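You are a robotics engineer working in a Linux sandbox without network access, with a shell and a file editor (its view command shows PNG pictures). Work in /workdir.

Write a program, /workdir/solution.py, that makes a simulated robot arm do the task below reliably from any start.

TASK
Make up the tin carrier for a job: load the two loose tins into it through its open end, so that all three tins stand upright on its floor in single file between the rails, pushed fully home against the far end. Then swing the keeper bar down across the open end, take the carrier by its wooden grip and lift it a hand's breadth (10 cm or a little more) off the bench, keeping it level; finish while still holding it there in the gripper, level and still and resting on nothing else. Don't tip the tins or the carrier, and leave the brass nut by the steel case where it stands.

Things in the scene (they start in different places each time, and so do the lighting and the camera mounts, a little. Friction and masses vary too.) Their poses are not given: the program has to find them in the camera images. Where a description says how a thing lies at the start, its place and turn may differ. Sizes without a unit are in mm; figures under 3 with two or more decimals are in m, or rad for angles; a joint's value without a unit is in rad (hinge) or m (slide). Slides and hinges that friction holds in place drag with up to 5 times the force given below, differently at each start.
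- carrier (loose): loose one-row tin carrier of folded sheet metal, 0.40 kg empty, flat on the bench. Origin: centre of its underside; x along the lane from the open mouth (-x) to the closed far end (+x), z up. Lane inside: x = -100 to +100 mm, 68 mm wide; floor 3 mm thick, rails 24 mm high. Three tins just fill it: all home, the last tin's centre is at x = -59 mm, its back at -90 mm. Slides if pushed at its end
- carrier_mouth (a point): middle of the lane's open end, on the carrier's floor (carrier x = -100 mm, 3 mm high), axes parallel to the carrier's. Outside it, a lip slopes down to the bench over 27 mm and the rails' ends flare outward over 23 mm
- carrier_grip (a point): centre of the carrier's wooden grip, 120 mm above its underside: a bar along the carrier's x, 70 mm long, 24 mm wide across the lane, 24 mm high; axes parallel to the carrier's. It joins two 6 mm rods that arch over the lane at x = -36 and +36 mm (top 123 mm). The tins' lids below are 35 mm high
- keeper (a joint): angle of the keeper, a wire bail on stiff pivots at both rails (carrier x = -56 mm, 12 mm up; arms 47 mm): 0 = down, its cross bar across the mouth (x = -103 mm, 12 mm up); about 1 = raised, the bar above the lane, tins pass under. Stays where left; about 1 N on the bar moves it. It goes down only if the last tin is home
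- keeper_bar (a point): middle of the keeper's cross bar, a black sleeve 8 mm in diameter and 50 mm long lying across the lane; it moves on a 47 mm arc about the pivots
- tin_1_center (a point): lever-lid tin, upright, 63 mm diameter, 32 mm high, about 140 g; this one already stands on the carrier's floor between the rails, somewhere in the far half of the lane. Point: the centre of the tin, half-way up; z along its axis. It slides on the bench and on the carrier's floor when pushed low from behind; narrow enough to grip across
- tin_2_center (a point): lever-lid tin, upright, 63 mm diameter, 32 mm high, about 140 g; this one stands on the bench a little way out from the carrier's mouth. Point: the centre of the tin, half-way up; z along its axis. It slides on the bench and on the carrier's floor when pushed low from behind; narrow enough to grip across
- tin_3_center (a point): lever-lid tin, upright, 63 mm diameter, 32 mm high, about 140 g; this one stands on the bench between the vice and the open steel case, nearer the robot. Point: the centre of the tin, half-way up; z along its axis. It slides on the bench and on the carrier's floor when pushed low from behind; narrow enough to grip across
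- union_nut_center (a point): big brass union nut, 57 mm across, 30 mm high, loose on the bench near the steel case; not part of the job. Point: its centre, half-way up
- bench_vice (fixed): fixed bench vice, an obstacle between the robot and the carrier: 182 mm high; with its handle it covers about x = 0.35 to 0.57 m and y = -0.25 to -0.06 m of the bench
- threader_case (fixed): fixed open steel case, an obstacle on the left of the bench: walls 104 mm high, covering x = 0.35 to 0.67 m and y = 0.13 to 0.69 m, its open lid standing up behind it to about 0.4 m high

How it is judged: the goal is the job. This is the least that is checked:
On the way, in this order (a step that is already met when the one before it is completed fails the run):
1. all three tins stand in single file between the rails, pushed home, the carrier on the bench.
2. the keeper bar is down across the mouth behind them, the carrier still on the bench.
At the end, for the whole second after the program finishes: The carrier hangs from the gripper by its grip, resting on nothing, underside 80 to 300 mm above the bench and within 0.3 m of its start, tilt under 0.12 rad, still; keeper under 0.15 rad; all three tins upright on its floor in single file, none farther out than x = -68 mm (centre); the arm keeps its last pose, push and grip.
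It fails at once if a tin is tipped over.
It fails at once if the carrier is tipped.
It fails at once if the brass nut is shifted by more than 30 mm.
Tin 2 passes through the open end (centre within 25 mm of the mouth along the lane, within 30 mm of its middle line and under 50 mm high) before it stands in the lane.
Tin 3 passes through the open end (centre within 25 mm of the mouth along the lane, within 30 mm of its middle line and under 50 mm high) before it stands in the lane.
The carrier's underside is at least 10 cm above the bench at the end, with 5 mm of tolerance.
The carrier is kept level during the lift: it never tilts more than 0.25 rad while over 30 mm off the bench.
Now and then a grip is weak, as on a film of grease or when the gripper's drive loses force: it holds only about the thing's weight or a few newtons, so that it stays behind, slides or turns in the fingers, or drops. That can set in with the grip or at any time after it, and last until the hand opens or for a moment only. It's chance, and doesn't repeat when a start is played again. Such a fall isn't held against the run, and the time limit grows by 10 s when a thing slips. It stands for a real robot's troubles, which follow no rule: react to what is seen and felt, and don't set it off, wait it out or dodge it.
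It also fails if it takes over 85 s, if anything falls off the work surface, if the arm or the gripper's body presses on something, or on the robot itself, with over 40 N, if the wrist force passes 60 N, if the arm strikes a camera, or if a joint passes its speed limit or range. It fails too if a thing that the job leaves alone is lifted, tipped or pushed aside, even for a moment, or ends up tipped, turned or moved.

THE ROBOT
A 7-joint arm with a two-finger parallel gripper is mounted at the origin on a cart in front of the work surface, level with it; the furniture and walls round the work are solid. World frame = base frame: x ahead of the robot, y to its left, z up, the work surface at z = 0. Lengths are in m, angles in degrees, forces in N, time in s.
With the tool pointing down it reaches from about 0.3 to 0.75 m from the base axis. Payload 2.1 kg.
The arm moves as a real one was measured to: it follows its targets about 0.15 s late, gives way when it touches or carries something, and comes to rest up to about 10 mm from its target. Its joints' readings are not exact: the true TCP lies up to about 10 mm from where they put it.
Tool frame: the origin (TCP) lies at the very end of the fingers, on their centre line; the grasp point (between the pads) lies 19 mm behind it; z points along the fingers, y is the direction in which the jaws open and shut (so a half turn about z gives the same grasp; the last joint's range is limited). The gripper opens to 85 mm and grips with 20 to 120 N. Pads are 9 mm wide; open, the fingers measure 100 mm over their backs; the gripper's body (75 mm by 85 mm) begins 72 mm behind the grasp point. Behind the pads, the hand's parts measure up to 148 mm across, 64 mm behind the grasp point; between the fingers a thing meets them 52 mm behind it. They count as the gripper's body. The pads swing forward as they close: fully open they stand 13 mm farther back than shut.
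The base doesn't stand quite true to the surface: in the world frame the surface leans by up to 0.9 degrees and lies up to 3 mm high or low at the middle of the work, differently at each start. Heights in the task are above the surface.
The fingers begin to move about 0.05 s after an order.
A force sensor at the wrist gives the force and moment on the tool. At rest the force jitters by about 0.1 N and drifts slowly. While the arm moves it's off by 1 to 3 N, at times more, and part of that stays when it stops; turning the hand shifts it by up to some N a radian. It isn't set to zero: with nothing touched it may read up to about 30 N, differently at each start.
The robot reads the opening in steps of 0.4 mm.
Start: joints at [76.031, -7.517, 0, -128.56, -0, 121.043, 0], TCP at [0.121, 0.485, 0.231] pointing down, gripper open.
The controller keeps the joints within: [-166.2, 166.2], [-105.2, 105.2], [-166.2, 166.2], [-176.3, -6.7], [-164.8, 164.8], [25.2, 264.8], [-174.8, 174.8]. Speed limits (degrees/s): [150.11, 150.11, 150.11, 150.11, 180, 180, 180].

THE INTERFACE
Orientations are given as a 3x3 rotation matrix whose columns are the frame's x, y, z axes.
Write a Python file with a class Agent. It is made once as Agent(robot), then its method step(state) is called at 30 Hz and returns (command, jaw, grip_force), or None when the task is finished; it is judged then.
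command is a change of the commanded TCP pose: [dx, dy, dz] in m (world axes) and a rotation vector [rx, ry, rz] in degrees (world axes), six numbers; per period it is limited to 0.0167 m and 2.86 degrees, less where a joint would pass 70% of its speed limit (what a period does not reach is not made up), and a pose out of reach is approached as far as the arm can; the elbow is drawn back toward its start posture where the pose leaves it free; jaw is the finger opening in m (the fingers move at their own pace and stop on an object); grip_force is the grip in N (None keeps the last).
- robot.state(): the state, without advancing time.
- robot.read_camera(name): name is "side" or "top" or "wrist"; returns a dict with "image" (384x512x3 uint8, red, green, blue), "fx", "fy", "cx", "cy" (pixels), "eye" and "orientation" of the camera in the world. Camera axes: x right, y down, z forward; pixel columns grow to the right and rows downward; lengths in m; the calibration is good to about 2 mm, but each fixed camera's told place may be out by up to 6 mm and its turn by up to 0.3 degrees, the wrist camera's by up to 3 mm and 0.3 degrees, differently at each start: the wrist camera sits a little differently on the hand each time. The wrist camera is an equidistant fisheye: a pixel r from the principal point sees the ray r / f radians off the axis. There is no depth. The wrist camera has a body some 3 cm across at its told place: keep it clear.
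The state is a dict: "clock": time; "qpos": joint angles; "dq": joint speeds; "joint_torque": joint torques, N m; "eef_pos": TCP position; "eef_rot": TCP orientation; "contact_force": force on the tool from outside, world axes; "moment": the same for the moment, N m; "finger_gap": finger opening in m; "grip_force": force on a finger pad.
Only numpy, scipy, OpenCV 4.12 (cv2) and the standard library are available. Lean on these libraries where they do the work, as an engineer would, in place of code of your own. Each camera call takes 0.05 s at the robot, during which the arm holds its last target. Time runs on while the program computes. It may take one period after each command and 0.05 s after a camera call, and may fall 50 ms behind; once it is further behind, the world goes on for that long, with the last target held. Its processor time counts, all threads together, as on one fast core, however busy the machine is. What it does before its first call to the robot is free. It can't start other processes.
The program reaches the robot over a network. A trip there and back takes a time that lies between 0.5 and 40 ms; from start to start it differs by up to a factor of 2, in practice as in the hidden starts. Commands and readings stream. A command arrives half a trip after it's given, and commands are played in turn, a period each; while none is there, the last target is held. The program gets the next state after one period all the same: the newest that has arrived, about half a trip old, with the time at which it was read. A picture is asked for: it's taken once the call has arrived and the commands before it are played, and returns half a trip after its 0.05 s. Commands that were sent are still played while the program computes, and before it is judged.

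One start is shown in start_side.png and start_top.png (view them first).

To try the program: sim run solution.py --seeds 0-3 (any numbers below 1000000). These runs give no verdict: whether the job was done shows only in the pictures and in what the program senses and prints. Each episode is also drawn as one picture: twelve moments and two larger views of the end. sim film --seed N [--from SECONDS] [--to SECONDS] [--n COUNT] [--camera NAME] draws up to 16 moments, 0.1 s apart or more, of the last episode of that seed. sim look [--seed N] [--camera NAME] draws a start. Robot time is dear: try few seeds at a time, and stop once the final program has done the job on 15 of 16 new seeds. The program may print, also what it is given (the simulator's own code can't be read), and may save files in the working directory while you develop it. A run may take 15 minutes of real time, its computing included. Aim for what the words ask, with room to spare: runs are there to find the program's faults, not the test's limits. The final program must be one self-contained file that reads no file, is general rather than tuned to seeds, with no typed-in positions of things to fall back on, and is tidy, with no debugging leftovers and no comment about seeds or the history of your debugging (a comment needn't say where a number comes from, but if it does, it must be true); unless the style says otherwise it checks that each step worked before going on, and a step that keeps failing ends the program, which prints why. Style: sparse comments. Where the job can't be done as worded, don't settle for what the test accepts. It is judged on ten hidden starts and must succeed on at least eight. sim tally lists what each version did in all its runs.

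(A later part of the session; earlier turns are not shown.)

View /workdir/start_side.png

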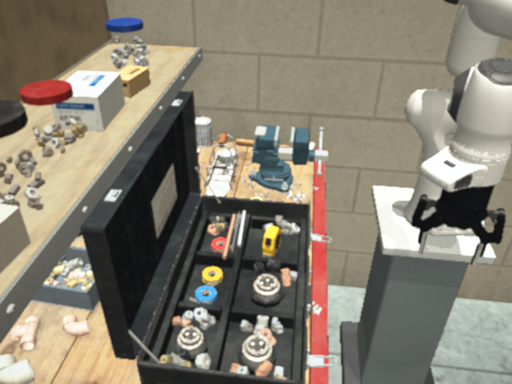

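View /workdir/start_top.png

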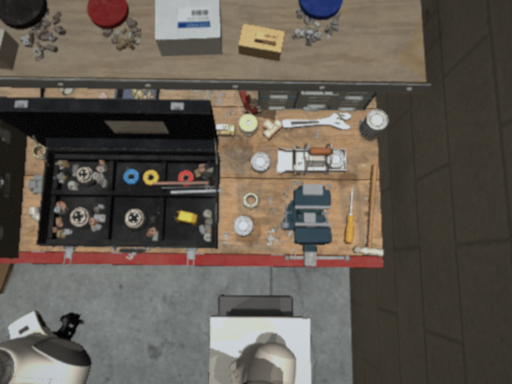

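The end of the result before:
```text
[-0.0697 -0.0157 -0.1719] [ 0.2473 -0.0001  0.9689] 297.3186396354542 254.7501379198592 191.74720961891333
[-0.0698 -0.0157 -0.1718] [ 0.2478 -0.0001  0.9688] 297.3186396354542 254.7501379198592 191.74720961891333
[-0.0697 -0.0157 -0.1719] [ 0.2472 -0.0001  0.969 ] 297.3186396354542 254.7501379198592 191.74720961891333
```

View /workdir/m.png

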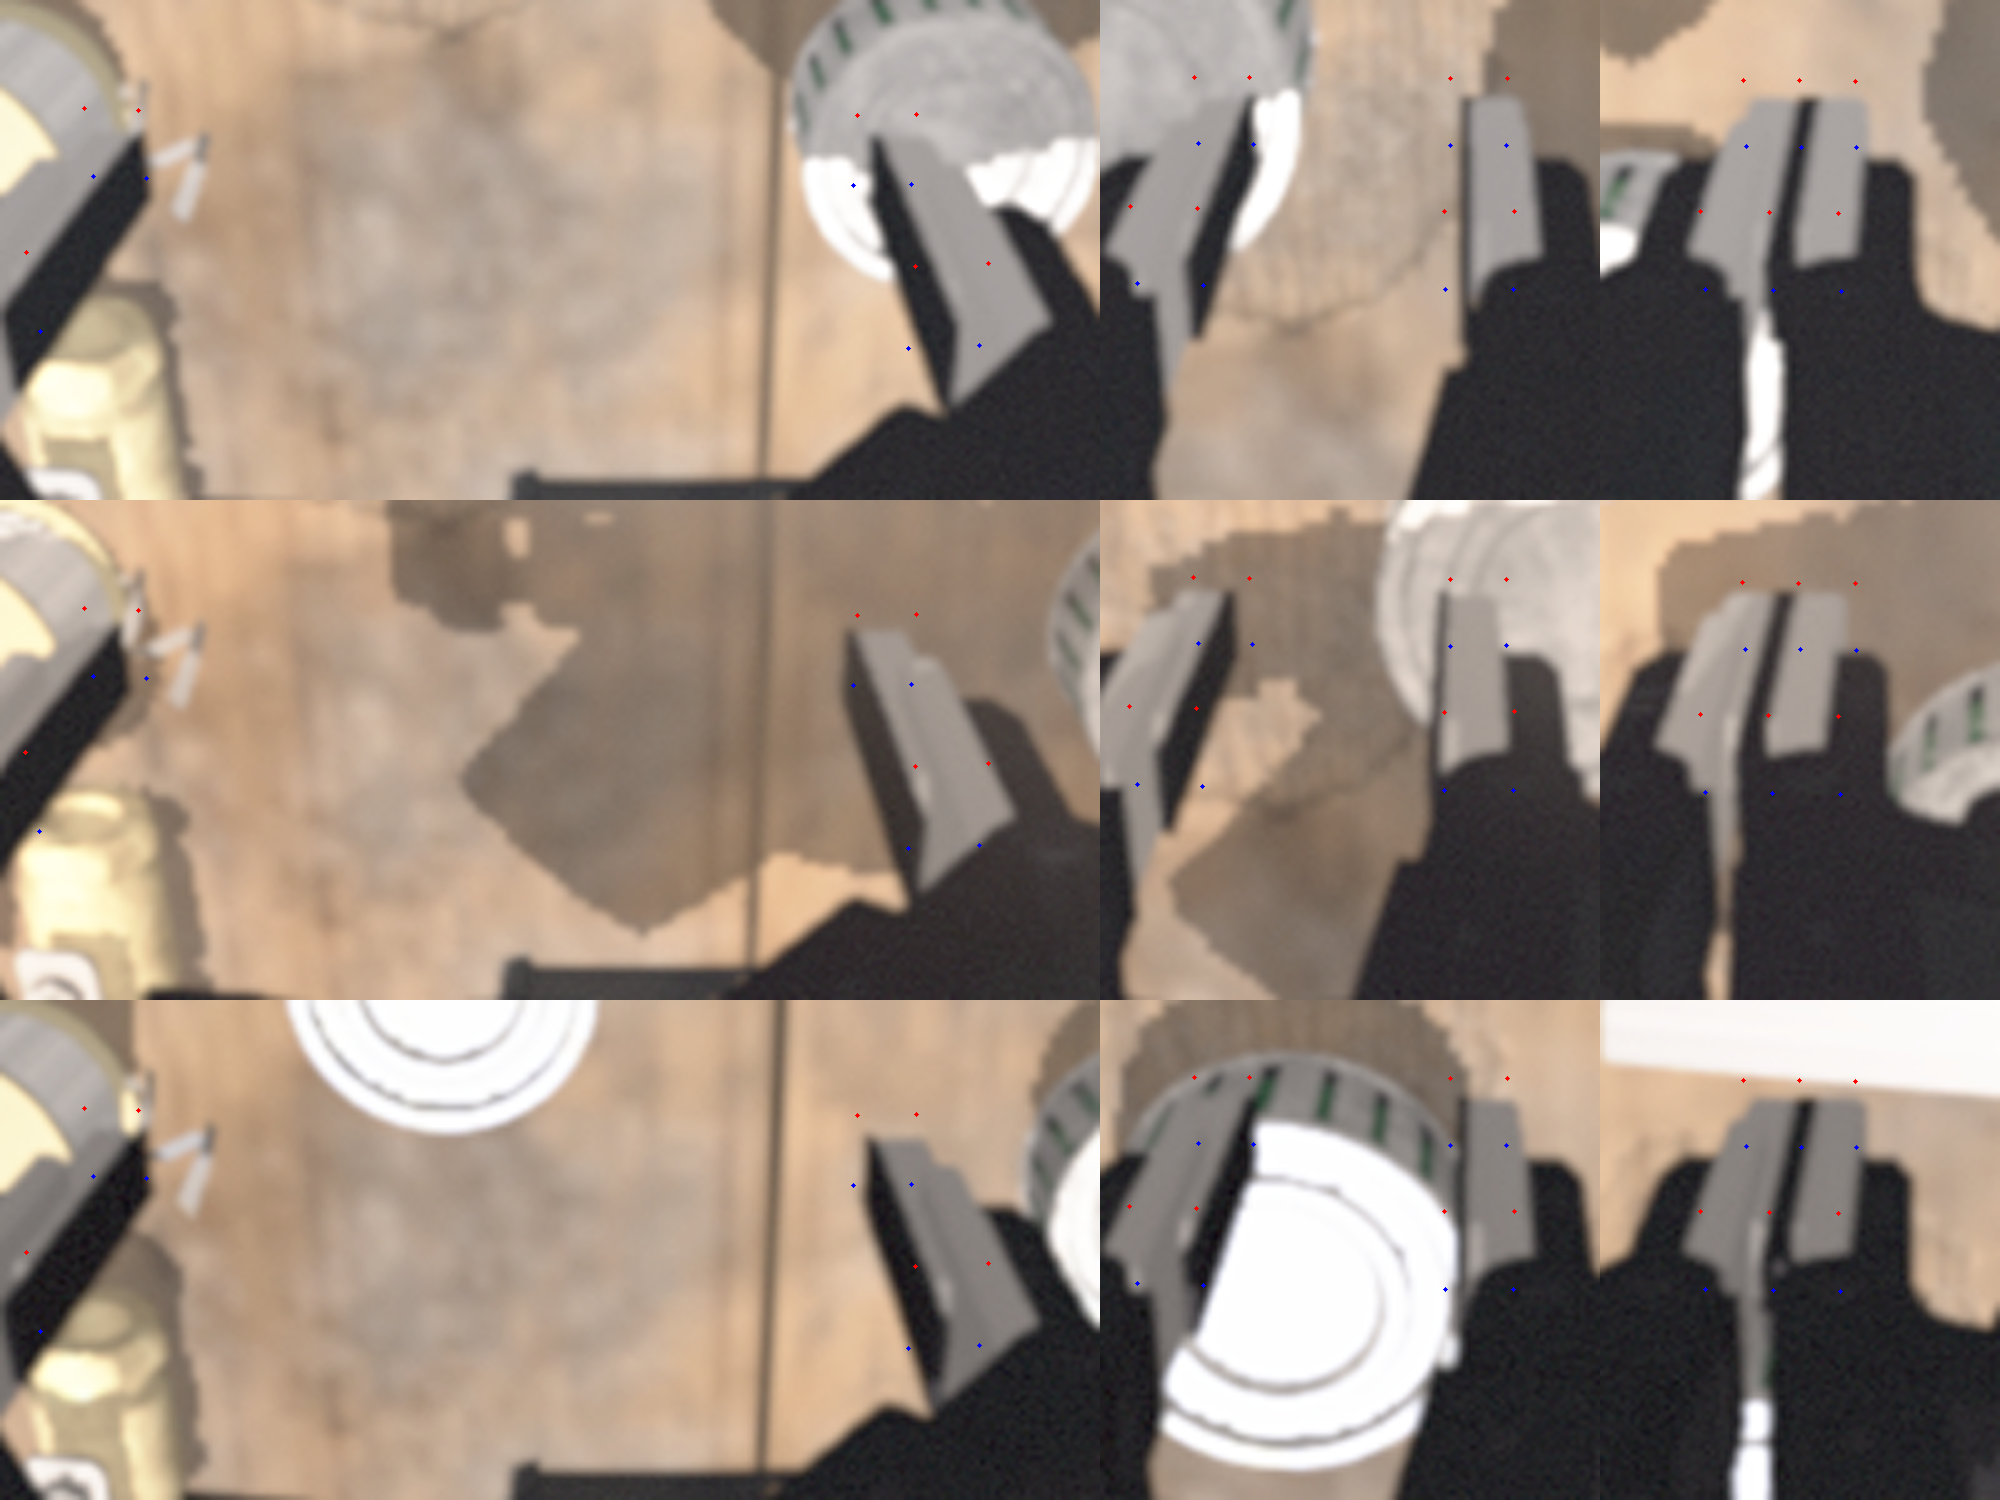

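```bash
cd /workdir; cat > vis.py <<'E'
"""Load two tins into the carrier, close its keeper and lift it by the grip."""
from collections import deque, namedtuple

import cv2
import numpy as np
from scipy.interpolate import PchipInterpolator
from scipy.optimize import least_squares
from scipy.spatial.transform import Rotation

cv2.setNumThreads(1)

DT = 1 / 30
UP = np.array([0.0, 0.0, 1.0])

TIN_RADIUS, TIN_HEIGHT = 0.0315, 0.032
NUT_RADIUS, NUT_HEIGHT = 0.030, 0.030

# Carrier, in its own frame.
LIP_X, END_X, HOME_X = -0.127, 0.102, -0.059
HALF_LANE, HALF_WIDTH, RAIL_HEIGHT = 0.034, 0.036, 0.024
GRIP_Z, GRIP_HALF_LENGTH, GRIP_HALF_WIDTH = 0.120, 0.034, 0.012
PIVOT_X, PIVOT_Z, KEEPER_ARM, BAR_RADIUS = -0.056, 0.012, 0.047, 0.004

# Fixed surroundings: ((x min, x max), (y min, y max)).
VICE = ((0.35, 0.57), (-0.25, -0.06))
CASE_Y = 0.13
WORK_AREA = ((0.33, 0.79), (-0.42, 0.16))

PAD_HALF_WIDTH, PAD_SETBACK = 0.0045, 0.013

METAL, WOOD, BLACK = range(3)
Fit = namedtuple("Fit", "x score seen")


class Failure(Exception):
    pass


# ---------------------------------------------------------------- perception

class View:
    """A picture with its camera model. The wrist view also knows the hand that hides part of it."""

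    def __init__(self, shot, fisheye=False, shift=np.zeros(3), fingers=()):
        self.rot = np.asarray(shot["orientation"])
        self.eye = np.asarray(shot["eye"]) + self.rot @ shift
        self.focal = np.array([shot["fx"], shot["fy"]])
        self.centre = np.array([shot["cx"], shot["cy"]])
        self.fisheye = fisheye
        r, g, b = cv2.split(cv2.GaussianBlur(shot["image"].astype(np.float32), (0, 0), 0.6))
        # Colour ratios tell metal from wood in light and shadow alike.
        self.warm = (r - b) / (r + b + 10)
        self.red = (r - g) / (r + g + 10)
        self.yellow = (2 * g - r - b) / (r + g + b + 15)
        self.light = np.log(r + g + b + 30)
        # Each map rises on the way out of a part of its kind: METAL, WOOD, BLACK.
        self.maps = cv2.merge([self.warm, -self.warm, 0.2 * self.light])
        self.clear = np.zeros(r.shape, np.float32)
        self.clear[4:-4, 4:-4] = 1
        for tip, root in fingers:
            tip, root = self.project(np.array([tip, root])).astype(int)
            cv2.line(self.clear, tuple(tip), tuple(root), 0, 30)
            self.clear[root[1]:] = 0

    def project(self, points):
        q = (points - self.eye) @ self.rot
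        if self.fisheye:
            radius = np.maximum(np.hypot(q[..., 0], q[..., 1]), 1e-9)
            scale = np.arctan2(radius, q[..., 2]) / radius
        else:
            scale = 1 / q[..., 2]
        return self.centre + self.focal * q[..., :2] * scale[..., None]

    @staticmethod
    def sample(image, pixels):
        return cv2.remap(image, pixels.astype(np.float32), None, cv2.INTER_LINEAR)

    def plan(self, z, cell=0.002):
        """A level grid over the work area, and the pixels that show it."""
        axes = [np.arange(low, high, cell) for low, high in WORK_AREA]
        grid = np.stack(np.broadcast_arrays(axes[0][:, None], axes[1], z), -1)
        return grid, self.project(grid)


def fit_edges(view, outline, guess, spread, reaches):
    """Fit a part's parameters to image edges, searching `reaches` pixels across each edge in turn.

    outline(x, eye) gives points on the part's silhouette, their tangents and their kinds.
    The tangents run anticlockwise round the part as the camera sees it.
    """
    guess, spread = np.asarray(guess, float), np.asarray(spread, float)
    x = guess
    for reach in reaches:
        points, tangents, kinds = outline(x, view.eye)
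        pixels = view.project(points)
        along = view.project(points + 1e-4 * tangents) - pixels
        normals = along[:, ::-1] * [-1, 1] / np.linalg.norm(along, axis=1, keepdims=True)
        seen = view.sample(view.clear, pixels[None])[0] > 0.99
        steps = np.arange(-reach - 2, reach + 3)
        rows = np.arange(len(points))
        lines = pixels[:, None] + steps[:, None] * normals[:, None]
        profiles = view.sample(view.maps, lines)[rows, :, kinds]
        slopes = profiles[:, 2:] - profiles[:, :-2]
        peak = 1 + np.argmax(slopes[:, 1:-1] * (1 - 0.5 * (steps[2:-2] / reach) ** 2), axis=1)
        before, top, after = (slopes[rows, peak + k] for k in (-1, 0, 1))
        nudge = np.clip(0.5 * (after - before) / np.maximum(2 * top - before - after, 1e-6), -1, 1)
        found = seen & (top > 0.03)
        if found.sum() < 8:
            return Fit(guess, 0.0, seen.mean())
        edges = (pixels + (steps[peak + 1] + nudge)[:, None] * normals)[found]

        def misses(x):
            return np.sum((view.project(outline(x, view.eye)[0][found]) - edges) * normals[found], axis=1)

        def residuals(u):
            return np.r_[misses(guess + u * spread), u]

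        u = least_squares(residuals, (x - guess) / spread, loss="cauchy", f_scale=0.15 * reach + 0.3,
                          max_nfev=6).x
        x = guess + u * spread
    return Fit(x, np.sum(np.abs(misses(x)) < 1.3) / seen.sum(), seen.mean())


def walls(*specs):
    """Sample upright walls given as (start, end, bottom, top, kind), running anticlockwise."""
    rows = []
    for start, end, bottom, top, kind in specs:
        length = np.linalg.norm(np.subtract(end, start))
        direction = np.subtract(end, start) / length
        for xy in np.linspace(start, end, int(length / 0.004) + 2):
            rows.append([*xy, *direction, bottom, top, kind])
    return np.array(rows)


def silhouette(shape, eye):
    """Of each wall, the foot is on the silhouette if the wall faces the eye, otherwise the top."""
    to_eye = eye[:2] - shape[:, :2]
    facing = to_eye[:, 0] * shape[:, 3] - to_eye[:, 1] * shape[:, 2] > 0
    points = np.c_[shape[:, :2], np.where(facing, shape[:, 4], shape[:, 5])]
    return points, np.c_[shape[:, 2:4], np.zeros(len(shape))], shape[:, 6].astype(int)


def carrier_shape():
    w, l, g = HALF_WIDTH, GRIP_HALF_LENGTH, GRIP_HALF_WIDTH
    tray, grip = (0, RAIL_HEIGHT, METAL), (GRIP_Z - 0.005, GRIP_Z + 0.005, WOOD)
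    return walls(((-0.100, -w), (0.098, -w), *tray), ((0.098, w), (-0.100, w), *tray),
                 ((END_X, -0.032), (END_X, 0.032), *tray),
                 ((LIP_X, 0.031), (LIP_X, -0.031), 0, 0, METAL),
                 ((-0.026, -g), (0.026, -g), *grip), ((0.026, g), (-0.026, g), *grip),
                 ((l, -0.005), (l, 0.005), *grip), ((-l, 0.005), (-l, -0.005), *grip))


def tin_shape():
    angles = np.linspace(0, 2 * np.pi, 60, endpoint=False)
    cos, sin = np.cos(angles), np.sin(angles)
    return np.c_[TIN_RADIUS * cos, TIN_RADIUS * sin, -sin, cos, np.tile([0, TIN_HEIGHT, METAL], (60, 1))]


CARRIER_SHAPE, TIN_SHAPE = carrier_shape(), tin_shape()


class Carrier:
    """The carrier's pose: x, y, z, yaw, pitch, roll."""

    def __init__(self, pose):
        self.pose = np.asarray(pose, float)
        self.origin, self.yaw = self.pose[:3], self.pose[3]
        self.rot = Rotation.from_euler("ZYX", self.pose[3:]).as_matrix()

    def world(self, local):
        return self.origin + np.asarray(local) @ self.rot.T

    def local(self, world):
        return (world - self.origin) @ self.rot


def carrier_outline(pose, eye):
    carrier = Carrier(pose)
    points, tangents, kinds = silhouette(CARRIER_SHAPE, carrier.local(eye))
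    return carrier.world(points), tangents @ carrier.rot.T, kinds


def tin_outline(foot, eye):
    points, tangents, kinds = silhouette(TIN_SHAPE, eye - foot)
    return points + foot, tangents, kinds


def bar_centre(angle):
    return np.array([PIVOT_X - KEEPER_ARM * np.cos(angle), 0, PIVOT_Z + KEEPER_ARM * np.sin(angle)])


def keeper_angle(view, carrier):
    """The angle at which the black sleeve stands out most from what lies on either side of it."""
    angles = np.arange(-0.1, 1.4, 0.01)
    centres = np.array([bar_centre(a) for a in angles])
    across = np.cross(centres - carrier.local(view.eye), [0, 1, 0])
    across /= np.linalg.norm(across, axis=1, keepdims=True)
    span = np.outer(np.linspace(-0.02, 0.02, 15), [0, 1, 0])

    def light(offset):
        points = (centres + offset * BAR_RADIUS * across)[:, None] + span
        return view.sample(view.light, view.project(carrier.world(points))).mean(axis=1)

    contrast = (light(1.4) + light(-1.4) - light(0.65) - light(-0.65)) / 2
    best = np.argmax(contrast)
    return angles[best] if contrast[best] > 0.3 else None


def camera_shift(view, state):
    """Where the wrist camera really sits, in its own axes, from the open fingers' black pads."""
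    rows = []
    for side in (-1, 1):
        y = side * state["finger_gap"] / 2
        for x in np.linspace(-0.003, 0.003, 8):
            rows.append([x, y, -PAD_SETBACK, -side, 0, 0])
        for z in np.linspace(0.002, 0.016, 8):
            rows += [[edge * PAD_HALF_WIDTH, y, -PAD_SETBACK - z, 0, 0, edge * side] for edge in (-1, 1)]
    rows = np.array(rows)
    points = state["eef_pos"] + rows[:, :3] @ state["eef_rot"].T
    tangents = rows[:, 3:] @ state["eef_rot"].T

    def outline(shift, _):
        return points - view.rot @ shift, tangents, np.full(len(rows), BLACK)

    return fit_edges(view, outline, np.zeros(3), [0.003] * 3, (9, 5, 3))


def ring(inner, outer, cell=0.002):
    axis = np.arange(-22, 23) * cell
    radius = np.hypot(axis[:, None], axis)
    kernel = ((radius >= inner) & (radius <= outer)).astype(np.float32)
    return kernel / kernel.sum()


def off_obstacles(grid):
    x, y = grid[..., 0], grid[..., 1]
    in_vice = (x < VICE[0][1]) & (y > VICE[1][0]) & (y < VICE[1][1])
    return ~in_vice & (y < CASE_Y - 0.02)


def find_carrier(view):
    """Try each grip-sized red-brown patch, either way round, against the carrier's outline."""
    grid, pixels = view.plan(GRIP_Z)
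    red = view.sample(view.red, pixels)
    count, labels = cv2.connectedComponents((red > np.median(red) + 0.09).astype(np.uint8))
    fits = []
    for label in range(1, count):
        patch = grid[labels == label]
        if not 200 < len(patch) < 700:
            continue
        centre = patch.mean(axis=0)
        axis = np.linalg.eigh(np.cov(patch[:, :2].T))[1][:, 1]
        for dx, dy in (axis, -axis):
            guess = [*centre[:2], 0, np.arctan2(dy, dx), 0, 0]
            fits.append(fit_edges(view, carrier_outline, guess, [0.01, 0.01, 0.001, 0.1, 0.002, 0.002], (4, 3, 2)))
    best = max(fits, key=lambda fit: fit.score, default=None)
    return Carrier(best.x) if best and best.score > 0.45 else None


def find_tins(view, carrier, bench):
    """The feet of the tins that stand outside the lane."""
    grid, pixels = view.plan(bench + 0.7 * TIN_HEIGHT)
    warm = view.sample(view.warm, pixels)
    response = cv2.filter2D(warm, -1, ring(0.035, 0.043) - ring(0, 0.030))
    local = carrier.local(grid)
    response[(np.abs(local[..., 0]) < 0.12) & (np.abs(local[..., 1]) < 0.06)] = 0
    response[~off_obstacles(grid) | (view.sample(view.clear, pixels) < 1)] = 0
    peaks = (response == cv2.dilate(response, np.ones((25, 25)))) & (response > 0.06)
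    tins = []
    for point in grid[peaks]:
        fit = fit_edges(view, tin_outline, [*point[:2], bench], [0.01, 0.01, 0.002],
                        (8, 4, 3) if view.fisheye else (3, 2))
        lid = view.project(fit.x + TIN_HEIGHT * UP + 0.6 * np.c_[TIN_SHAPE[:, :2], np.zeros(60)])
        tins.append((fit, response[peaks][len(tins)], np.median(view.sample(view.yellow, lid[None])),np.median(view.sample(view.warm, lid[None]))))
    return tins


def find_nut(view):
    grid, pixels = view.plan(NUT_HEIGHT)
    kernel = ring(0.020, 0.028) - (ring(0, 0.014) + ring(0.034, 0.042)) / 2
    response = cv2.filter2D(view.sample(view.yellow, pixels), -1, kernel)
    response[~off_obstacles(grid) | (grid[..., 0] > 0.68)] = 0
    best = np.unravel_index(np.argmax(response), response.shape)
    return grid[best], response[best]
E
cat > t1.py <<'E'
from vis import *
import pickle,glob,os,time
np.set_printoptions(precision=3,suppress=True,linewidth=200)
for f in sorted(glob.glob('d/top_*'),key=os.path.getmtime):
    t=time.process_time()
    v=View(pickle.load(open(f,'rb')));c=find_carrier(v)
    if c is None: print('none');continue
    print(c.pose,fit_edges(v,carrier_outline,c.pose,[.01,.01,.001,.1,.002,.002],(2,)).score,find_nut(v))
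    for a in find_tins(v,c,0): print('    ',a[0].x,np.array([a[0].score,*a[1:]]),c.local(a[0].x))
print(time.process_time()-t)
E
python3 t1.py
```

```text
[ 0.645 -0.197  0.037 -1.527  0.     0.   ] 0.7371428571428571 (array([ 0.33 , -0.304,  0.03 ]), np.float32(0.082630254))
     [ 0.329 -0.258 -0.   ] [ 0.167  0.06  -0.124  0.262] [ 0.047 -0.319 -0.037]
     [ 0.352 -0.423  0.   ] [0.133 0.068 0.014 0.08 ] [ 0.213 -0.303 -0.037]
     [ 0.372 -0.049 -0.   ] [ 0.517  0.083 -0.002  0.149] [-0.159 -0.266 -0.037]
     [ 0.378 -0.331 -0.   ] [ 0.333  0.113 -0.     0.144] [ 0.122 -0.273 -0.037]
     [0.378 0.089 0.   ] [ 0.367  0.065 -0.003  0.155] [-0.297 -0.254 -0.037]
     [ 0.433 -0.322 -0.   ] [ 0.267  0.088 -0.001  0.166] [ 0.116 -0.217 -0.037]
     [ 0.448 -0.435  0.   ] [0.2   0.062 0.013 0.081] [ 0.23  -0.208 -0.037]
     [ 0.515 -0.01   0.001] [1.    0.15  0.004 0.015] [-0.192 -0.122 -0.036]
     [ 0.606 -0.434  0.   ] [0.2   0.078 0.012 0.079] [ 0.236 -0.049 -0.037]
     [ 0.63  -0.012  0.   ] [1.    0.139 0.004 0.023] [-0.185 -0.007 -0.036]
     [ 0.78  -0.374  0.   ] [0.567 0.085 0.    0.018] [ 0.183  0.127 -0.037]
     [ 0.803 -0.281 -0.   ] [0.483 0.106 0.001 0.03 ] [ 0.091  0.154 -0.037]
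     [ 0.774 -0.101 -0.   ] [0.267 0.074 0.    0.039] [-0.09   0.133 -0.037]
[ 0.636 -0.208  0.033 -1.656  0.    -0.   ] 0.7885714285714286 (array([ 0.33, -0.3 ,  0.03]), np.float32(0.08208868))
     [ 0.37  -0.316 -0.   ] [0.367 0.111 0.005 0.159] [ 0.131 -0.255 -0.034]
     [0.372 0.096 0.   ] [0.383 0.061 0.003 0.175] [-0.28  -0.288 -0.033]
     [ 0.369 -0.044  0.   ] [0.55  0.093 0.003 0.169] [-0.141 -0.28  -0.033]
     [ 0.426 -0.316 -0.   ] [0.317 0.08  0.006 0.18 ] [ 0.126 -0.2   -0.034]
     [ 0.445 -0.429  0.   ] [0.2   0.062 0.022 0.094] [ 0.237 -0.171 -0.033]
     [ 0.453  0.073 -0.   ] [0.35  0.081 0.03  0.114] [-0.264 -0.206 -0.034]
     [0.538 0.032 0.   ] [ 1.     0.19   0.002 -0.017] [-0.231 -0.118 -0.033]
     [ 0.611 -0.429  0.   ] [0.2   0.069 0.021 0.092] [ 0.223 -0.005 -0.033]
     [ 0.655 -0.028  0.   ] [ 1.     0.177  0.002 -0.015] [-0.181  0.004 -0.033]
     [ 0.769 -0.369  0.   ] [0.55  0.084 0.009 0.008] [ 0.149  0.146 -0.033]
     [0.779 0.046 0.   ] [0.833 0.09  0.07  0.087] [-0.265  0.121 -0.033]
     [ 0.799 -0.27  -0.   ] [ 0.4    0.16   0.006 -0.004] [ 0.048  0.168 -0.033]
     [ 0.803 -0.101  0.   ] [0.317 0.121 0.001 0.201] [-0.12   0.158 -0.033]
[ 0.644 -0.158  0.    -1.614  0.     0.   ] 0.7657142857142857 (array([ 0.33 , -0.298,  0.03 ]), np.float32(0.095811956))
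     [ 0.315 -0.255 -0.   ] [ 0.317  0.082 -0.064  0.142] [ 0.111 -0.325 -0.   ]
     [0.372 0.095 0.   ] [ 0.367  0.07  -0.003  0.201] [-0.241 -0.282 -0.   ]
     [ 0.374 -0.319 -0.   ] [0.417 0.109 0.    0.178] [ 0.172 -0.262 -0.   ]
     [ 0.373 -0.046 -0.   ] [ 0.583  0.099 -0.002  0.186] [-0.101 -0.275 -0.   ]
     [ 0.431 -0.315 -0.   ] [ 0.283  0.077 -0.     0.2  ] [ 0.165 -0.206 -0.   ]
     [0.432 0.055 0.   ] [ 1.     0.252 -0.003 -0.023] [-0.204 -0.221  0.   ]
     [ 0.451 -0.428  0.   ] [0.2   0.062 0.017 0.111] [ 0.278 -0.181 -0.   ]
     [ 0.506  0.081 -0.   ] [0.317 0.068 0.033 0.148] [-0.233 -0.148 -0.   ]
     [ 0.637 -0.053  0.   ] [0.333 0.063 0.003 0.021] [-0.105 -0.012 -0.   ]
     [ 0.636 -0.429  0.   ] [0.183 0.067 0.017 0.11 ] [ 0.271  0.004 -0.   ]
     [0.661 0.059 0.   ] [ 1.     0.186 -0.001 -0.021] [-0.217  0.008 -0.   ]
     [ 0.774 -0.367  0.   ] [0.567 0.082 0.01  0.03 ] [0.203 0.139 0.   ]
     [ 0.769 -0.036 -0.   ] [0.483 0.064 0.021 0.117] [-0.128  0.12  -0.   ]
     [0.783 0.045 0.   ] [0.85  0.093 0.081 0.103] [-0.209  0.131  0.   ]
     [ 0.803 -0.27   0.   ] [0.417 0.177 0.01  0.005] [ 0.105  0.164 -0.   ]
     [ 0.806 -0.101  0.   ] [ 0.333  0.122 -0.004  0.218] [-0.064  0.16  -0.   ]
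none
[ 0.677 -0.186  0.033 -1.485  0.    -0.   ] 0.7142857142857143 (array([ 0.33 , -0.254,  0.03 ]), np.float32(0.063019104))
     [ 0.332 -0.43   0.   ] [0.183 0.07  0.02  0.096] [ 0.214 -0.364 -0.033]
     [ 0.368 -0.258 -0.   ] [0.383 0.082 0.    0.22 ] [ 0.046 -0.314 -0.033]
     [ 0.381  0.109 -0.   ] [0.267 0.065 0.003 0.166] [-0.319 -0.27  -0.033]
     [ 0.383 -0.32  -0.   ] [0.383 0.117 0.003 0.141] [ 0.108 -0.304 -0.033]
     [ 0.383 -0.044  0.   ] [0.583 0.084 0.003 0.154] [-0.167 -0.281 -0.033]
     [ 0.395  0.019 -0.   ] [0.367 0.067 0.038 0.121] [-0.228 -0.263 -0.033]
     [ 0.441 -0.316 -0.   ] [0.283 0.083 0.003 0.183] [ 0.109 -0.246 -0.033]
     [ 0.455 -0.43   0.   ] [0.2   0.063 0.02  0.095] [ 0.224 -0.241 -0.033]
     [0.494 0.059 0.001] [ 1.     0.203  0.002 -0.008] [-0.26  -0.161 -0.032]
     [ 0.563 -0.131 -0.   ] [ 0.317  0.075  0.005 -0.005] [-0.064 -0.108 -0.033]
     [ 0.638 -0.43   0.   ] [0.183 0.068 0.019 0.095] [ 0.24  -0.059 -0.033]
     [0.659 0.024 0.   ] [ 1.     0.154  0.001 -0.009] [-0.21   0.001 -0.032]
     [ 0.782 -0.368  0.   ] [0.55  0.086 0.005 0.015] [ 0.191  0.089 -0.032]
     [ 0.81 -0.27 -0.  ] [ 0.517  0.105  0.003 -0.005] [ 0.095  0.126 -0.033]
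     [ 0.779 -0.096 -0.   ] [ 0.267  0.068 -0.     0.013] [-0.081  0.11  -0.033]
[ 0.678 -0.201  0.    -1.612  0.    -0.   ] 0.6742857142857143 (array([ 0.33, -0.3 ,  0.03]), np.float32(0.06503919))
     [ 0.326 -0.257 -0.   ] [ 0.25   0.068 -0.095  0.176] [ 0.07 -0.35 -0.  ]
     [ 0.38  -0.324 -0.   ] [0.333 0.114 0.004 0.141] [ 0.135 -0.293 -0.   ]
     [ 0.378 -0.045  0.   ] [0.517 0.098 0.002 0.147] [-0.144 -0.306 -0.   ]
     [0.38  0.093 0.   ] [0.4   0.064 0.001 0.166] [-0.282 -0.31  -0.   ]
     [ 0.417 -0.429  0.   ] [0.183 0.061 0.017 0.086] [ 0.239 -0.251 -0.   ]
     [ 0.435 -0.314 -0.   ] [0.233 0.086 0.004 0.176] [ 0.123 -0.238 -0.   ]
     [ 0.474 -0.429  0.   ] [0.183 0.06  0.017 0.087] [ 0.236 -0.195 -0.   ]
     [0.531 0.004 0.   ] [ 0.9    0.178  0.001 -0.009] [-0.199 -0.155  0.   ]
     [ 0.645 -0.429  0.   ] [0.2   0.069 0.017 0.085] [ 0.229 -0.024 -0.   ]
     [ 0.681 -0.01   0.   ] [ 1.     0.178  0.002 -0.008] [-0.191 -0.005 -0.   ]
     [ 0.782 -0.367  0.   ] [0.6   0.086 0.004 0.016] [ 0.162  0.111 -0.   ]
     [ 0.804 -0.274 -0.   ] [0.45  0.113 0.006 0.021] [ 0.068  0.129 -0.   ]
     [ 0.776 -0.097 -0.   ] [0.25  0.075 0.001 0.027] [-0.108  0.094 -0.   ]
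[ 0.642 -0.203  0.039 -1.487  0.    -0.   ] 0.8114285714285714 (array([ 0.33 , -0.304,  0.03 ]), np.float32(0.0958189))
     [ 0.319 -0.26  -0.   ] [ 0.25   0.095 -0.048  0.132] [ 0.03  -0.328 -0.039]
     [ 0.352 -0.422  0.   ] [0.167 0.062 0.019 0.128] [ 0.194 -0.308 -0.038]
     [0.373 0.038 0.   ] [ 0.217  0.063 -0.003  0.241] [-0.263 -0.249 -0.039]
     [ 0.376 -0.324 -0.   ] [0.4   0.108 0.001 0.189] [ 0.098 -0.276 -0.039]
     [ 0.375 -0.035 -0.   ] [ 0.55   0.11  -0.002  0.175] [-0.19  -0.253 -0.039]
     [ 0.375  0.094 -0.   ] [0.4   0.073 0.    0.193] [-0.319 -0.242 -0.039]
     [ 0.409  0.088 -0.   ] [0.5   0.08  0.043 0.14 ] [-0.31  -0.209 -0.039]
     [ 0.431 -0.32  -0.   ] [0.283 0.072 0.    0.216] [ 0.098 -0.22  -0.039]
     [ 0.44  -0.434  0.   ] [0.183 0.063 0.018 0.129] [ 0.213 -0.221 -0.038]
     [0.474 0.001 0.   ] [ 1.     0.24   0.001 -0.017] [-0.217 -0.151 -0.038]
     [0.627 0.002 0.   ] [ 1.     0.22   0.005 -0.016] [-0.205  0.002 -0.038]
     [ 0.634 -0.433  0.   ] [0.217 0.072 0.018 0.128] [ 0.228 -0.028 -0.038]
     [ 0.777 -0.371  0.   ] [0.567 0.08  0.017 0.049] [ 0.179  0.12  -0.038]
     [ 0.77  -0.037 -0.   ] [0.5   0.066 0.022 0.136] [-0.155  0.141 -0.039]
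     [0.785 0.044 0.   ] [0.867 0.091 0.095 0.118] [-0.234  0.163 -0.038]
     [ 0.804 -0.274 -0.   ] [0.483 0.163 0.023 0.016] [ 0.084  0.155 -0.039]
     [ 0.772 -0.105  0.   ] [0.217 0.111 0.007 0.049] [-0.087  0.137 -0.038]
[ 0.676 -0.224  0.028 -1.636  0.    -0.   ] 0.7885714285714286 (array([ 0.33 , -0.296,  0.03 ]), np.float32(0.07557327))
     [ 0.324 -0.254 -0.   ] [ 0.183  0.064 -0.065  0.18 ] [ 0.053 -0.35  -0.028]
     [0.373 0.026 0.   ] [ 0.35   0.06  -0.004  0.202] [-0.23  -0.319 -0.028]
     [ 0.377 -0.322 -0.   ] [0.35  0.104 0.    0.148] [ 0.117 -0.292 -0.028]
     [ 0.375 -0.042 -0.   ] [0.65  0.072 0.    0.17 ] [-0.162 -0.312 -0.028]
     [ 0.432 -0.313 -0.   ] [ 0.25   0.08  -0.002  0.187] [ 0.105 -0.238 -0.028]
     [0.471 0.034 0.001] [1.    0.163 0.012 0.035] [-0.244 -0.221 -0.027]
     [ 0.704 -0.028  0.   ] [1.    0.138 0.008 0.047] [-0.197  0.015 -0.027]
     [ 0.776 -0.363  0.   ] [0.533 0.079 0.001 0.038] [ 0.132  0.108 -0.027]
     [ 0.801 -0.269 -0.   ] [0.45  0.117 0.005 0.054] [ 0.037  0.127 -0.028]
     [ 0.772 -0.096 -0.   ] [0.3   0.078 0.002 0.063] [-0.134  0.087 -0.028]
[ 0.634 -0.188  0.045 -1.657 -0.    -0.   ] 0.7428571428571429 (array([ 0.33 , -0.302,  0.03 ]), np.float32(0.08000612))
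     [0.37  0.094 0.   ] [ 0.317  0.062 -0.001  0.165] [-0.259 -0.288 -0.045]
     [ 0.37  -0.328 -0.   ] [ 0.367  0.115 -0.001  0.144] [ 0.162 -0.251 -0.046]
     [ 0.368 -0.045 -0.   ] [0.533 0.088 0.003 0.142] [-0.119 -0.278 -0.046]
     [ 0.425 -0.317 -0.   ] [0.267 0.086 0.002 0.174] [ 0.147 -0.198 -0.046]
     [0.434 0.034 0.001] [1.    0.165 0.006 0.031] [-0.204 -0.218 -0.045]
     [ 0.436 -0.429  0.   ] [0.2   0.061 0.015 0.094] [ 0.258 -0.177 -0.045]
     [ 0.626 -0.428  0.   ] [0.217 0.07  0.015 0.093] [ 0.239  0.013 -0.045]
     [ 0.66  -0.013  0.   ] [1.    0.127 0.006 0.034] [-0.176  0.011 -0.045]
     [ 0.769 -0.37   0.   ] [0.5   0.085 0.002 0.021] [ 0.169  0.15  -0.045]
     [ 0.795 -0.273 -0.   ] [0.467 0.118 0.003 0.036] [ 0.07   0.167 -0.045]
     [ 0.799 -0.101  0.   ] [0.333 0.1   0.    0.193] [-0.101  0.157 -0.045]
[ 0.626 -0.219  0.044 -1.625  0.     0.   ] 0.7942857142857143 (array([ 0.33 , -0.294,  0.03 ]), np.float32(0.09120259))
     [ 0.315 -0.253  0.   ] [ 0.3    0.075 -0.074  0.151] [ 0.052 -0.309 -0.044]
     [0.373 0.04  0.   ] [0.233 0.068 0.    0.192] [-0.245 -0.267 -0.044]
     [ 0.376 -0.317 -0.   ] [0.367 0.114 0.004 0.144] [ 0.112 -0.245 -0.044]
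     [0.378 0.099 0.   ] [0.4   0.066 0.004 0.154] [-0.304 -0.265 -0.044]
     [ 0.376 -0.021 -0.   ] [0.45  0.087 0.002 0.154] [-0.184 -0.26  -0.044]
     [ 0.432 -0.313 -0.   ] [0.283 0.088 0.003 0.165] [ 0.105 -0.188 -0.044]
     [ 0.531 -0.005  0.   ] [ 1.     0.174  0.002 -0.006] [-0.208 -0.107 -0.044]
     [ 0.635 -0.428  0.   ] [0.2   0.066 0.016 0.081] [ 0.209  0.02  -0.044]
     [ 0.653 -0.043  0.   ] [ 1.     0.152  0.001 -0.008] [-0.177  0.017 -0.044]
     [ 0.779 -0.366  0.   ] [0.55  0.082 0.004 0.005] [ 0.139  0.16  -0.044]
     [0.786 0.049 0.   ] [0.8   0.063 0.069 0.114] [-0.276  0.145 -0.044]
     [ 0.804 -0.273 -0.   ] [0.45  0.126 0.003 0.006] [ 0.044  0.18  -0.044]
     [ 0.774 -0.095 -0.   ] [0.267 0.085 0.002 0.009] [-0.132  0.141 -0.044]
[ 0.631 -0.226  0.039 -1.604 -0.     0.   ] 0.7371428571428571 (array([ 0.33 , -0.376,  0.03 ]), np.float32(0.049877737))
     [ 0.324 -0.256 -0.   ] [ 0.2    0.062 -0.028  0.106] [ 0.04  -0.305 -0.039]
     [0.379 0.099 0.   ] [0.333 0.061 0.005 0.161] [-0.316 -0.263 -0.039]
     [ 0.38 -0.32 -0.  ] [0.383 0.107 0.006 0.131] [ 0.102 -0.248 -0.039]
     [ 0.381 -0.04   0.   ] [0.5   0.08  0.007 0.123] [-0.177 -0.256 -0.039]
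     [ 0.436 -0.316 -0.   ] [0.267 0.083 0.007 0.163] [ 0.096 -0.191 -0.039]
     [0.507 0.012 0.   ] [1.    0.146 0.01  0.008] [-0.233 -0.131 -0.039]
     [ 0.637 -0.428  0.   ] [0.2   0.063 0.017 0.086] [ 0.202  0.013 -0.039]
     [ 0.655 -0.049  0.   ] [1.    0.125 0.012 0.022] [-0.178  0.018 -0.039]
     [ 0.781 -0.367  0.   ] [0.5   0.073 0.007 0.022] [ 0.136  0.155 -0.039]
     [ 0.805 -0.274 -0.   ] [0.45  0.086 0.008 0.03 ] [ 0.043  0.176 -0.039]
[ 0.644 -0.193  0.038 -1.459  0.     0.   ] 0.7942857142857143 (array([ 0.33 , -0.294,  0.03 ]), np.float32(0.08870766))
     [ 0.32  -0.252 -0.   ] [ 0.217  0.069 -0.029  0.124] [ 0.022 -0.328 -0.038]
     [ 0.371  0.07  -0.   ] [ 0.233  0.068 -0.004  0.196] [-0.292 -0.241 -0.038]
     [ 0.377 -0.321 -0.   ] [ 0.333  0.111 -0.001  0.15 ] [ 0.097 -0.28  -0.038]
     [ 0.376 -0.029 -0.   ] [0.433 0.08  0.001 0.147] [-0.193 -0.247 -0.038]
     [ 0.433 -0.311 -0.   ] [ 0.233  0.085 -0.001  0.186] [ 0.094 -0.223 -0.038]
     [0.521 0.085 0.001] [1.    0.152 0.006 0.041] [-0.29  -0.091 -0.037]
     [0.628 0.    0.   ] [1.    0.139 0.007 0.039] [-0.194  0.006 -0.037]
     [ 0.778 -0.363  0.   ] [0.517 0.081 0.003 0.031] [ 0.184  0.114 -0.037]
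     [ 0.803 -0.268 -0.   ] [0.483 0.108 0.004 0.05 ] [ 0.092  0.15  -0.038]
     [ 0.772 -0.09  -0.   ] [0.267 0.079 0.001 0.062] [-0.089  0.139 -0.038]
[ 0.644 -0.18   0.    -1.666  0.     0.   ] 0.7771428571428571 (array([ 0.33 , -0.294,  0.03 ]), np.float32(0.08125778))
     [ 0.316 -0.254  0.   ] [ 0.25   0.077 -0.074  0.147] [ 0.105 -0.32  -0.   ]
     [ 0.376 -0.315 -0.   ] [0.35  0.101 0.004 0.162] [ 0.159 -0.254 -0.   ]
     [ 0.375 -0.032 -0.   ] [0.517 0.083 0.002 0.146] [-0.122 -0.282 -0.   ]
     [ 0.433 -0.312 -0.   ] [0.25  0.073 0.003 0.181] [ 0.151 -0.198 -0.   ]
     [ 0.44   0.092 -0.   ] [0.4   0.062 0.028 0.125] [-0.252 -0.23  -0.   ]
     [0.464 0.016 0.   ] [ 1.     0.195  0.001 -0.004] [-0.178 -0.198  0.   ]
     [ 0.646 -0.077  0.   ] [ 0.35   0.064  0.003 -0.003] [-0.103 -0.008 -0.   ]
     [ 0.672  0.021 -0.   ] [ 1.     0.156  0.002 -0.003] [-0.203  0.009 -0.   ]
     [ 0.776 -0.362  0.   ] [0.517 0.07  0.002 0.015] [ 0.168  0.148 -0.   ]
     [ 0.77  -0.032 -0.   ] [0.5   0.06  0.012 0.103] [-0.16   0.111 -0.   ]
     [0.785 0.05  0.   ] [0.883 0.085 0.062 0.084] [-0.243  0.118 -0.   ]
     [ 0.805 -0.266 -0.   ] [ 0.417  0.145  0.001 -0.005] [ 0.07   0.168 -0.   ]
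     [ 0.773 -0.1   -0.   ] [ 0.283  0.097 -0.     0.017] [-0.092  0.12  -0.   ]
[ 0.638 -0.199  0.046 -1.586  0.    -0.   ] 0.7771428571428571 (array([ 0.33 , -0.306,  0.03 ]), np.float32(0.09797173))
     [ 0.316 -0.266  0.   ] [ 0.25   0.08  -0.022  0.073] [ 0.072 -0.321 -0.046]
     [ 0.35  -0.429  0.   ] [0.15  0.076 0.022 0.09 ] [ 0.235 -0.284 -0.046]
     [ 0.374 -0.325 -0.   ] [0.35  0.116 0.006 0.152] [ 0.13  -0.261 -0.046]
     [ 0.374  0.09  -0.   ] [0.4   0.066 0.004 0.171] [-0.285 -0.267 -0.046]
     [ 0.373 -0.05  -0.   ] [0.567 0.096 0.006 0.15 ] [-0.145 -0.267 -0.046]
     [ 0.429 -0.324 -0.   ] [0.25  0.084 0.008 0.177] [ 0.128 -0.206 -0.046]
     [0.49  0.012 0.   ] [ 1.     0.192  0.004 -0.014] [-0.208 -0.151 -0.046]
     [ 0.581 -0.424  0.   ] [0.267 0.074 0.02  0.092] [ 0.226 -0.053 -0.046]
     [ 0.614 -0.42   0.   ] [0.    0.07  0.021 0.094] [ 0.221 -0.02  -0.046]
     [0.655 0.01  0.   ] [ 1.     0.16   0.005 -0.012] [-0.209  0.015 -0.046]
     [ 0.777 -0.375  0.   ] [0.567 0.083 0.007 0.011] [ 0.174  0.142 -0.046]
     [0.784 0.041 0.   ] [0.567 0.073 0.078 0.107] [-0.242  0.143 -0.046]
     [ 0.804 -0.279 -0.   ] [ 0.467  0.145  0.006 -0.007] [ 0.077  0.167 -0.046]
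     [ 0.772 -0.103 -0.   ] [0.267 0.104 0.003 0.011] [-0.098  0.133 -0.046]
none
[ 0.652 -0.197  0.    -1.651 -0.     0.   ] 0.7828571428571428 (array([ 0.33, -0.29,  0.03]), np.float32(0.0782035))
     [ 0.319 -0.251 -0.   ] [ 0.233  0.064 -0.047  0.143] [ 0.081 -0.327 -0.   ]
     [0.38  0.099 0.   ] [0.383 0.062 0.003 0.176] [-0.273 -0.295 -0.   ]
     [ 0.379 -0.319  0.   ] [0.317 0.108 0.005 0.15 ] [ 0.143 -0.262 -0.   ]
     [ 0.378 -0.035 -0.   ] [0.5   0.09  0.009 0.135] [-0.14  -0.286 -0.   ]
     [ 0.436 -0.309 -0.   ] [0.25  0.084 0.004 0.187] [ 0.129 -0.206 -0.   ]
     [0.518 0.018 0.   ] [1.    0.136 0.012 0.045] [-0.204 -0.15   0.   ]
     [ 0.652 -0.092  0.   ] [0.4   0.065 0.011 0.028] [-0.105 -0.008 -0.   ]
     [0.653 0.005 0.   ] [1.    0.125 0.012 0.046] [-0.202 -0.015  0.   ]
     [ 0.778 -0.362  0.   ] [0.567 0.082 0.009 0.037] [ 0.154  0.139 -0.   ]
     [ 0.804 -0.269 -0.   ] [0.483 0.103 0.009 0.054] [ 0.059  0.158 -0.   ]
     [ 0.774 -0.09  -0.   ] [0.283 0.072 0.007 0.058] [-0.117  0.113 -0.   ]
[ 0.671 -0.19   0.    -1.653  0.     0.   ] 0.7657142857142857 (array([ 0.33 , -0.288,  0.03 ]), np.float32(0.058236033))
     [0.377 0.101 0.   ] [ 0.4    0.07  -0.002  0.175] [-0.266 -0.317 -0.   ]
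     [ 0.381 -0.314 -0.   ] [0.35  0.112 0.001 0.143] [ 0.148 -0.279 -0.   ]
     [ 0.381 -0.024 -0.   ] [0.467 0.087 0.001 0.149] [-0.141 -0.302 -0.   ]
     [ 0.439 -0.308 -0.   ] [0.267 0.085 0.001 0.182] [ 0.136 -0.221 -0.   ]
     [0.44  0.036 0.001] [ 1.     0.209  0.005 -0.004] [-0.206 -0.249  0.   ]
     [0.696 0.016 0.   ] [1.    0.149 0.014 0.024] [-0.207  0.008 -0.   ]
     [ 0.782 -0.358  0.   ] [0.5   0.083 0.003 0.027] [ 0.158  0.125 -0.   ]
     [ 0.807 -0.266 -0.   ] [0.533 0.099 0.005 0.044] [ 0.064  0.142 -0.   ]
     [ 0.776 -0.089 -0.   ] [0.217 0.065 0.004 0.053] [-0.109  0.096 -0.   ]
[ 0.644 -0.203  0.048 -1.54   0.    -0.   ] 0.7828571428571428 (array([ 0.33 , -0.382,  0.03 ]), np.float32(0.06304904))
     [ 0.352 -0.429  0.   ] [0.117 0.071 0.014 0.094] [ 0.217 -0.299 -0.048]
     [ 0.378 -0.339  0.   ] [0.417 0.09  0.003 0.145] [ 0.127 -0.27  -0.048]
     [ 0.374 -0.051  0.   ] [0.55  0.076 0.004 0.156] [-0.16  -0.265 -0.048]
     [ 0.431 -0.328 -0.   ] [0.283 0.072 0.003 0.164] [ 0.119 -0.217 -0.048]
     [0.433 0.035 0.   ] [0.8   0.157 0.01  0.035] [-0.244 -0.203 -0.047]
     [ 0.579 -0.428  0.   ] [0.25  0.064 0.016 0.098] [ 0.222 -0.072 -0.048]
     [ 0.642 -0.019  0.   ] [0.867 0.117 0.01  0.037] [-0.185  0.004 -0.047]
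     [ 0.779 -0.377  0.   ] [0.533 0.061 0.005 0.037] [ 0.177  0.13  -0.048]
     [ 0.805 -0.284 -0.   ] [0.45  0.091 0.007 0.043] [ 0.086  0.159 -0.048]
     [ 0.774 -0.11  -0.   ] [0.233 0.07  0.006 0.056] [-0.089  0.133 -0.048]
[ 0.676 -0.196  0.039 -1.647  0.    -0.   ] 0.8228571428571428 (array([ 0.33 , -0.376,  0.03 ]), np.float32(0.049000554))
     [ 0.33  -0.428  0.   ] [0.183 0.072 0.017 0.081] [ 0.257 -0.327 -0.039]
     [ 0.381 -0.315 -0.   ] [0.367 0.116 0.001 0.118] [ 0.141 -0.285 -0.039]
     [ 0.381 -0.023  0.   ] [ 0.467  0.081 -0.     0.157] [-0.15  -0.307 -0.039]
     [ 0.439 -0.314 -0.   ] [0.283 0.089 0.001 0.166] [ 0.136 -0.227 -0.039]
     [ 0.459 -0.428  0.   ] [0.217 0.064 0.015 0.08 ] [ 0.248 -0.199 -0.039]
     [0.572 0.022 0.   ] [ 1.     0.164  0.002 -0.003] [-0.209 -0.12  -0.038]
     [ 0.641 -0.429  0.   ] [0.183 0.065 0.016 0.079] [ 0.234 -0.017 -0.039]
     [ 0.699 -0.018  0.   ] [1.    0.157 0.004 0.   ] [-0.179  0.01  -0.039]
     [ 0.785 -0.363  0.   ] [0.517 0.08  0.002 0.013] [ 0.158  0.122 -0.039]
     [ 0.767 -0.269  0.   ] [0.2   0.086 0.002 0.179] [ 0.066  0.096 -0.039]
[ 0.656 -0.187  0.037 -1.516  0.    -0.   ] 0.7542857142857143 (array([ 0.33 , -0.302,  0.03 ]), np.float32(0.094123885))
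     [ 0.331 -0.254 -0.   ] [ 0.2    0.065 -0.127  0.278] [ 0.049 -0.328 -0.037]
     [ 0.352 -0.425  0.   ] [0.183 0.062 0.013 0.109] [ 0.221 -0.316 -0.037]
     [ 0.375 -0.32  -0.   ] [ 0.35   0.112 -0.003  0.175] [ 0.118 -0.288 -0.037]
     [0.377 0.093 0.   ] [ 0.383  0.062 -0.005  0.186] [-0.295 -0.263 -0.037]
     [ 0.374 -0.046  0.   ] [ 0.55   0.106 -0.004  0.158] [-0.157 -0.274 -0.037]
     [ 0.43  -0.319 -0.   ] [ 0.267  0.078 -0.003  0.194] [ 0.12  -0.232 -0.037]
     [ 0.447 -0.434  0.   ] [0.217 0.065 0.013 0.108] [ 0.235 -0.222 -0.037]
     [ 0.468  0.092 -0.   ] [0.383 0.072 0.021 0.164] [-0.288 -0.172 -0.037]
     [0.481 0.008 0.   ] [ 1.     0.208 -0.004 -0.01 ] [-0.204 -0.164 -0.036]
     [ 0.601 -0.434  0.   ] [0.217 0.073 0.013 0.106] [ 0.243 -0.068 -0.037]
     [0.648 0.023 0.   ] [ 1.     0.172 -0.002 -0.01 ] [-0.21   0.004 -0.036]
     [ 0.776 -0.372  0.   ] [0.55  0.083 0.002 0.023] [ 0.192  0.11  -0.036]
     [0.785 0.043 0.   ] [0.867 0.082 0.078 0.109] [-0.223  0.141 -0.036]
     [ 0.805 -0.275 -0.   ] [0.433 0.155 0.006 0.005] [ 0.096  0.144 -0.037]
     [ 0.782 -0.107 -0.   ] [ 0.217  0.106 -0.004  0.04 ] [-0.073  0.131 -0.037]
0.5045256210000009
```

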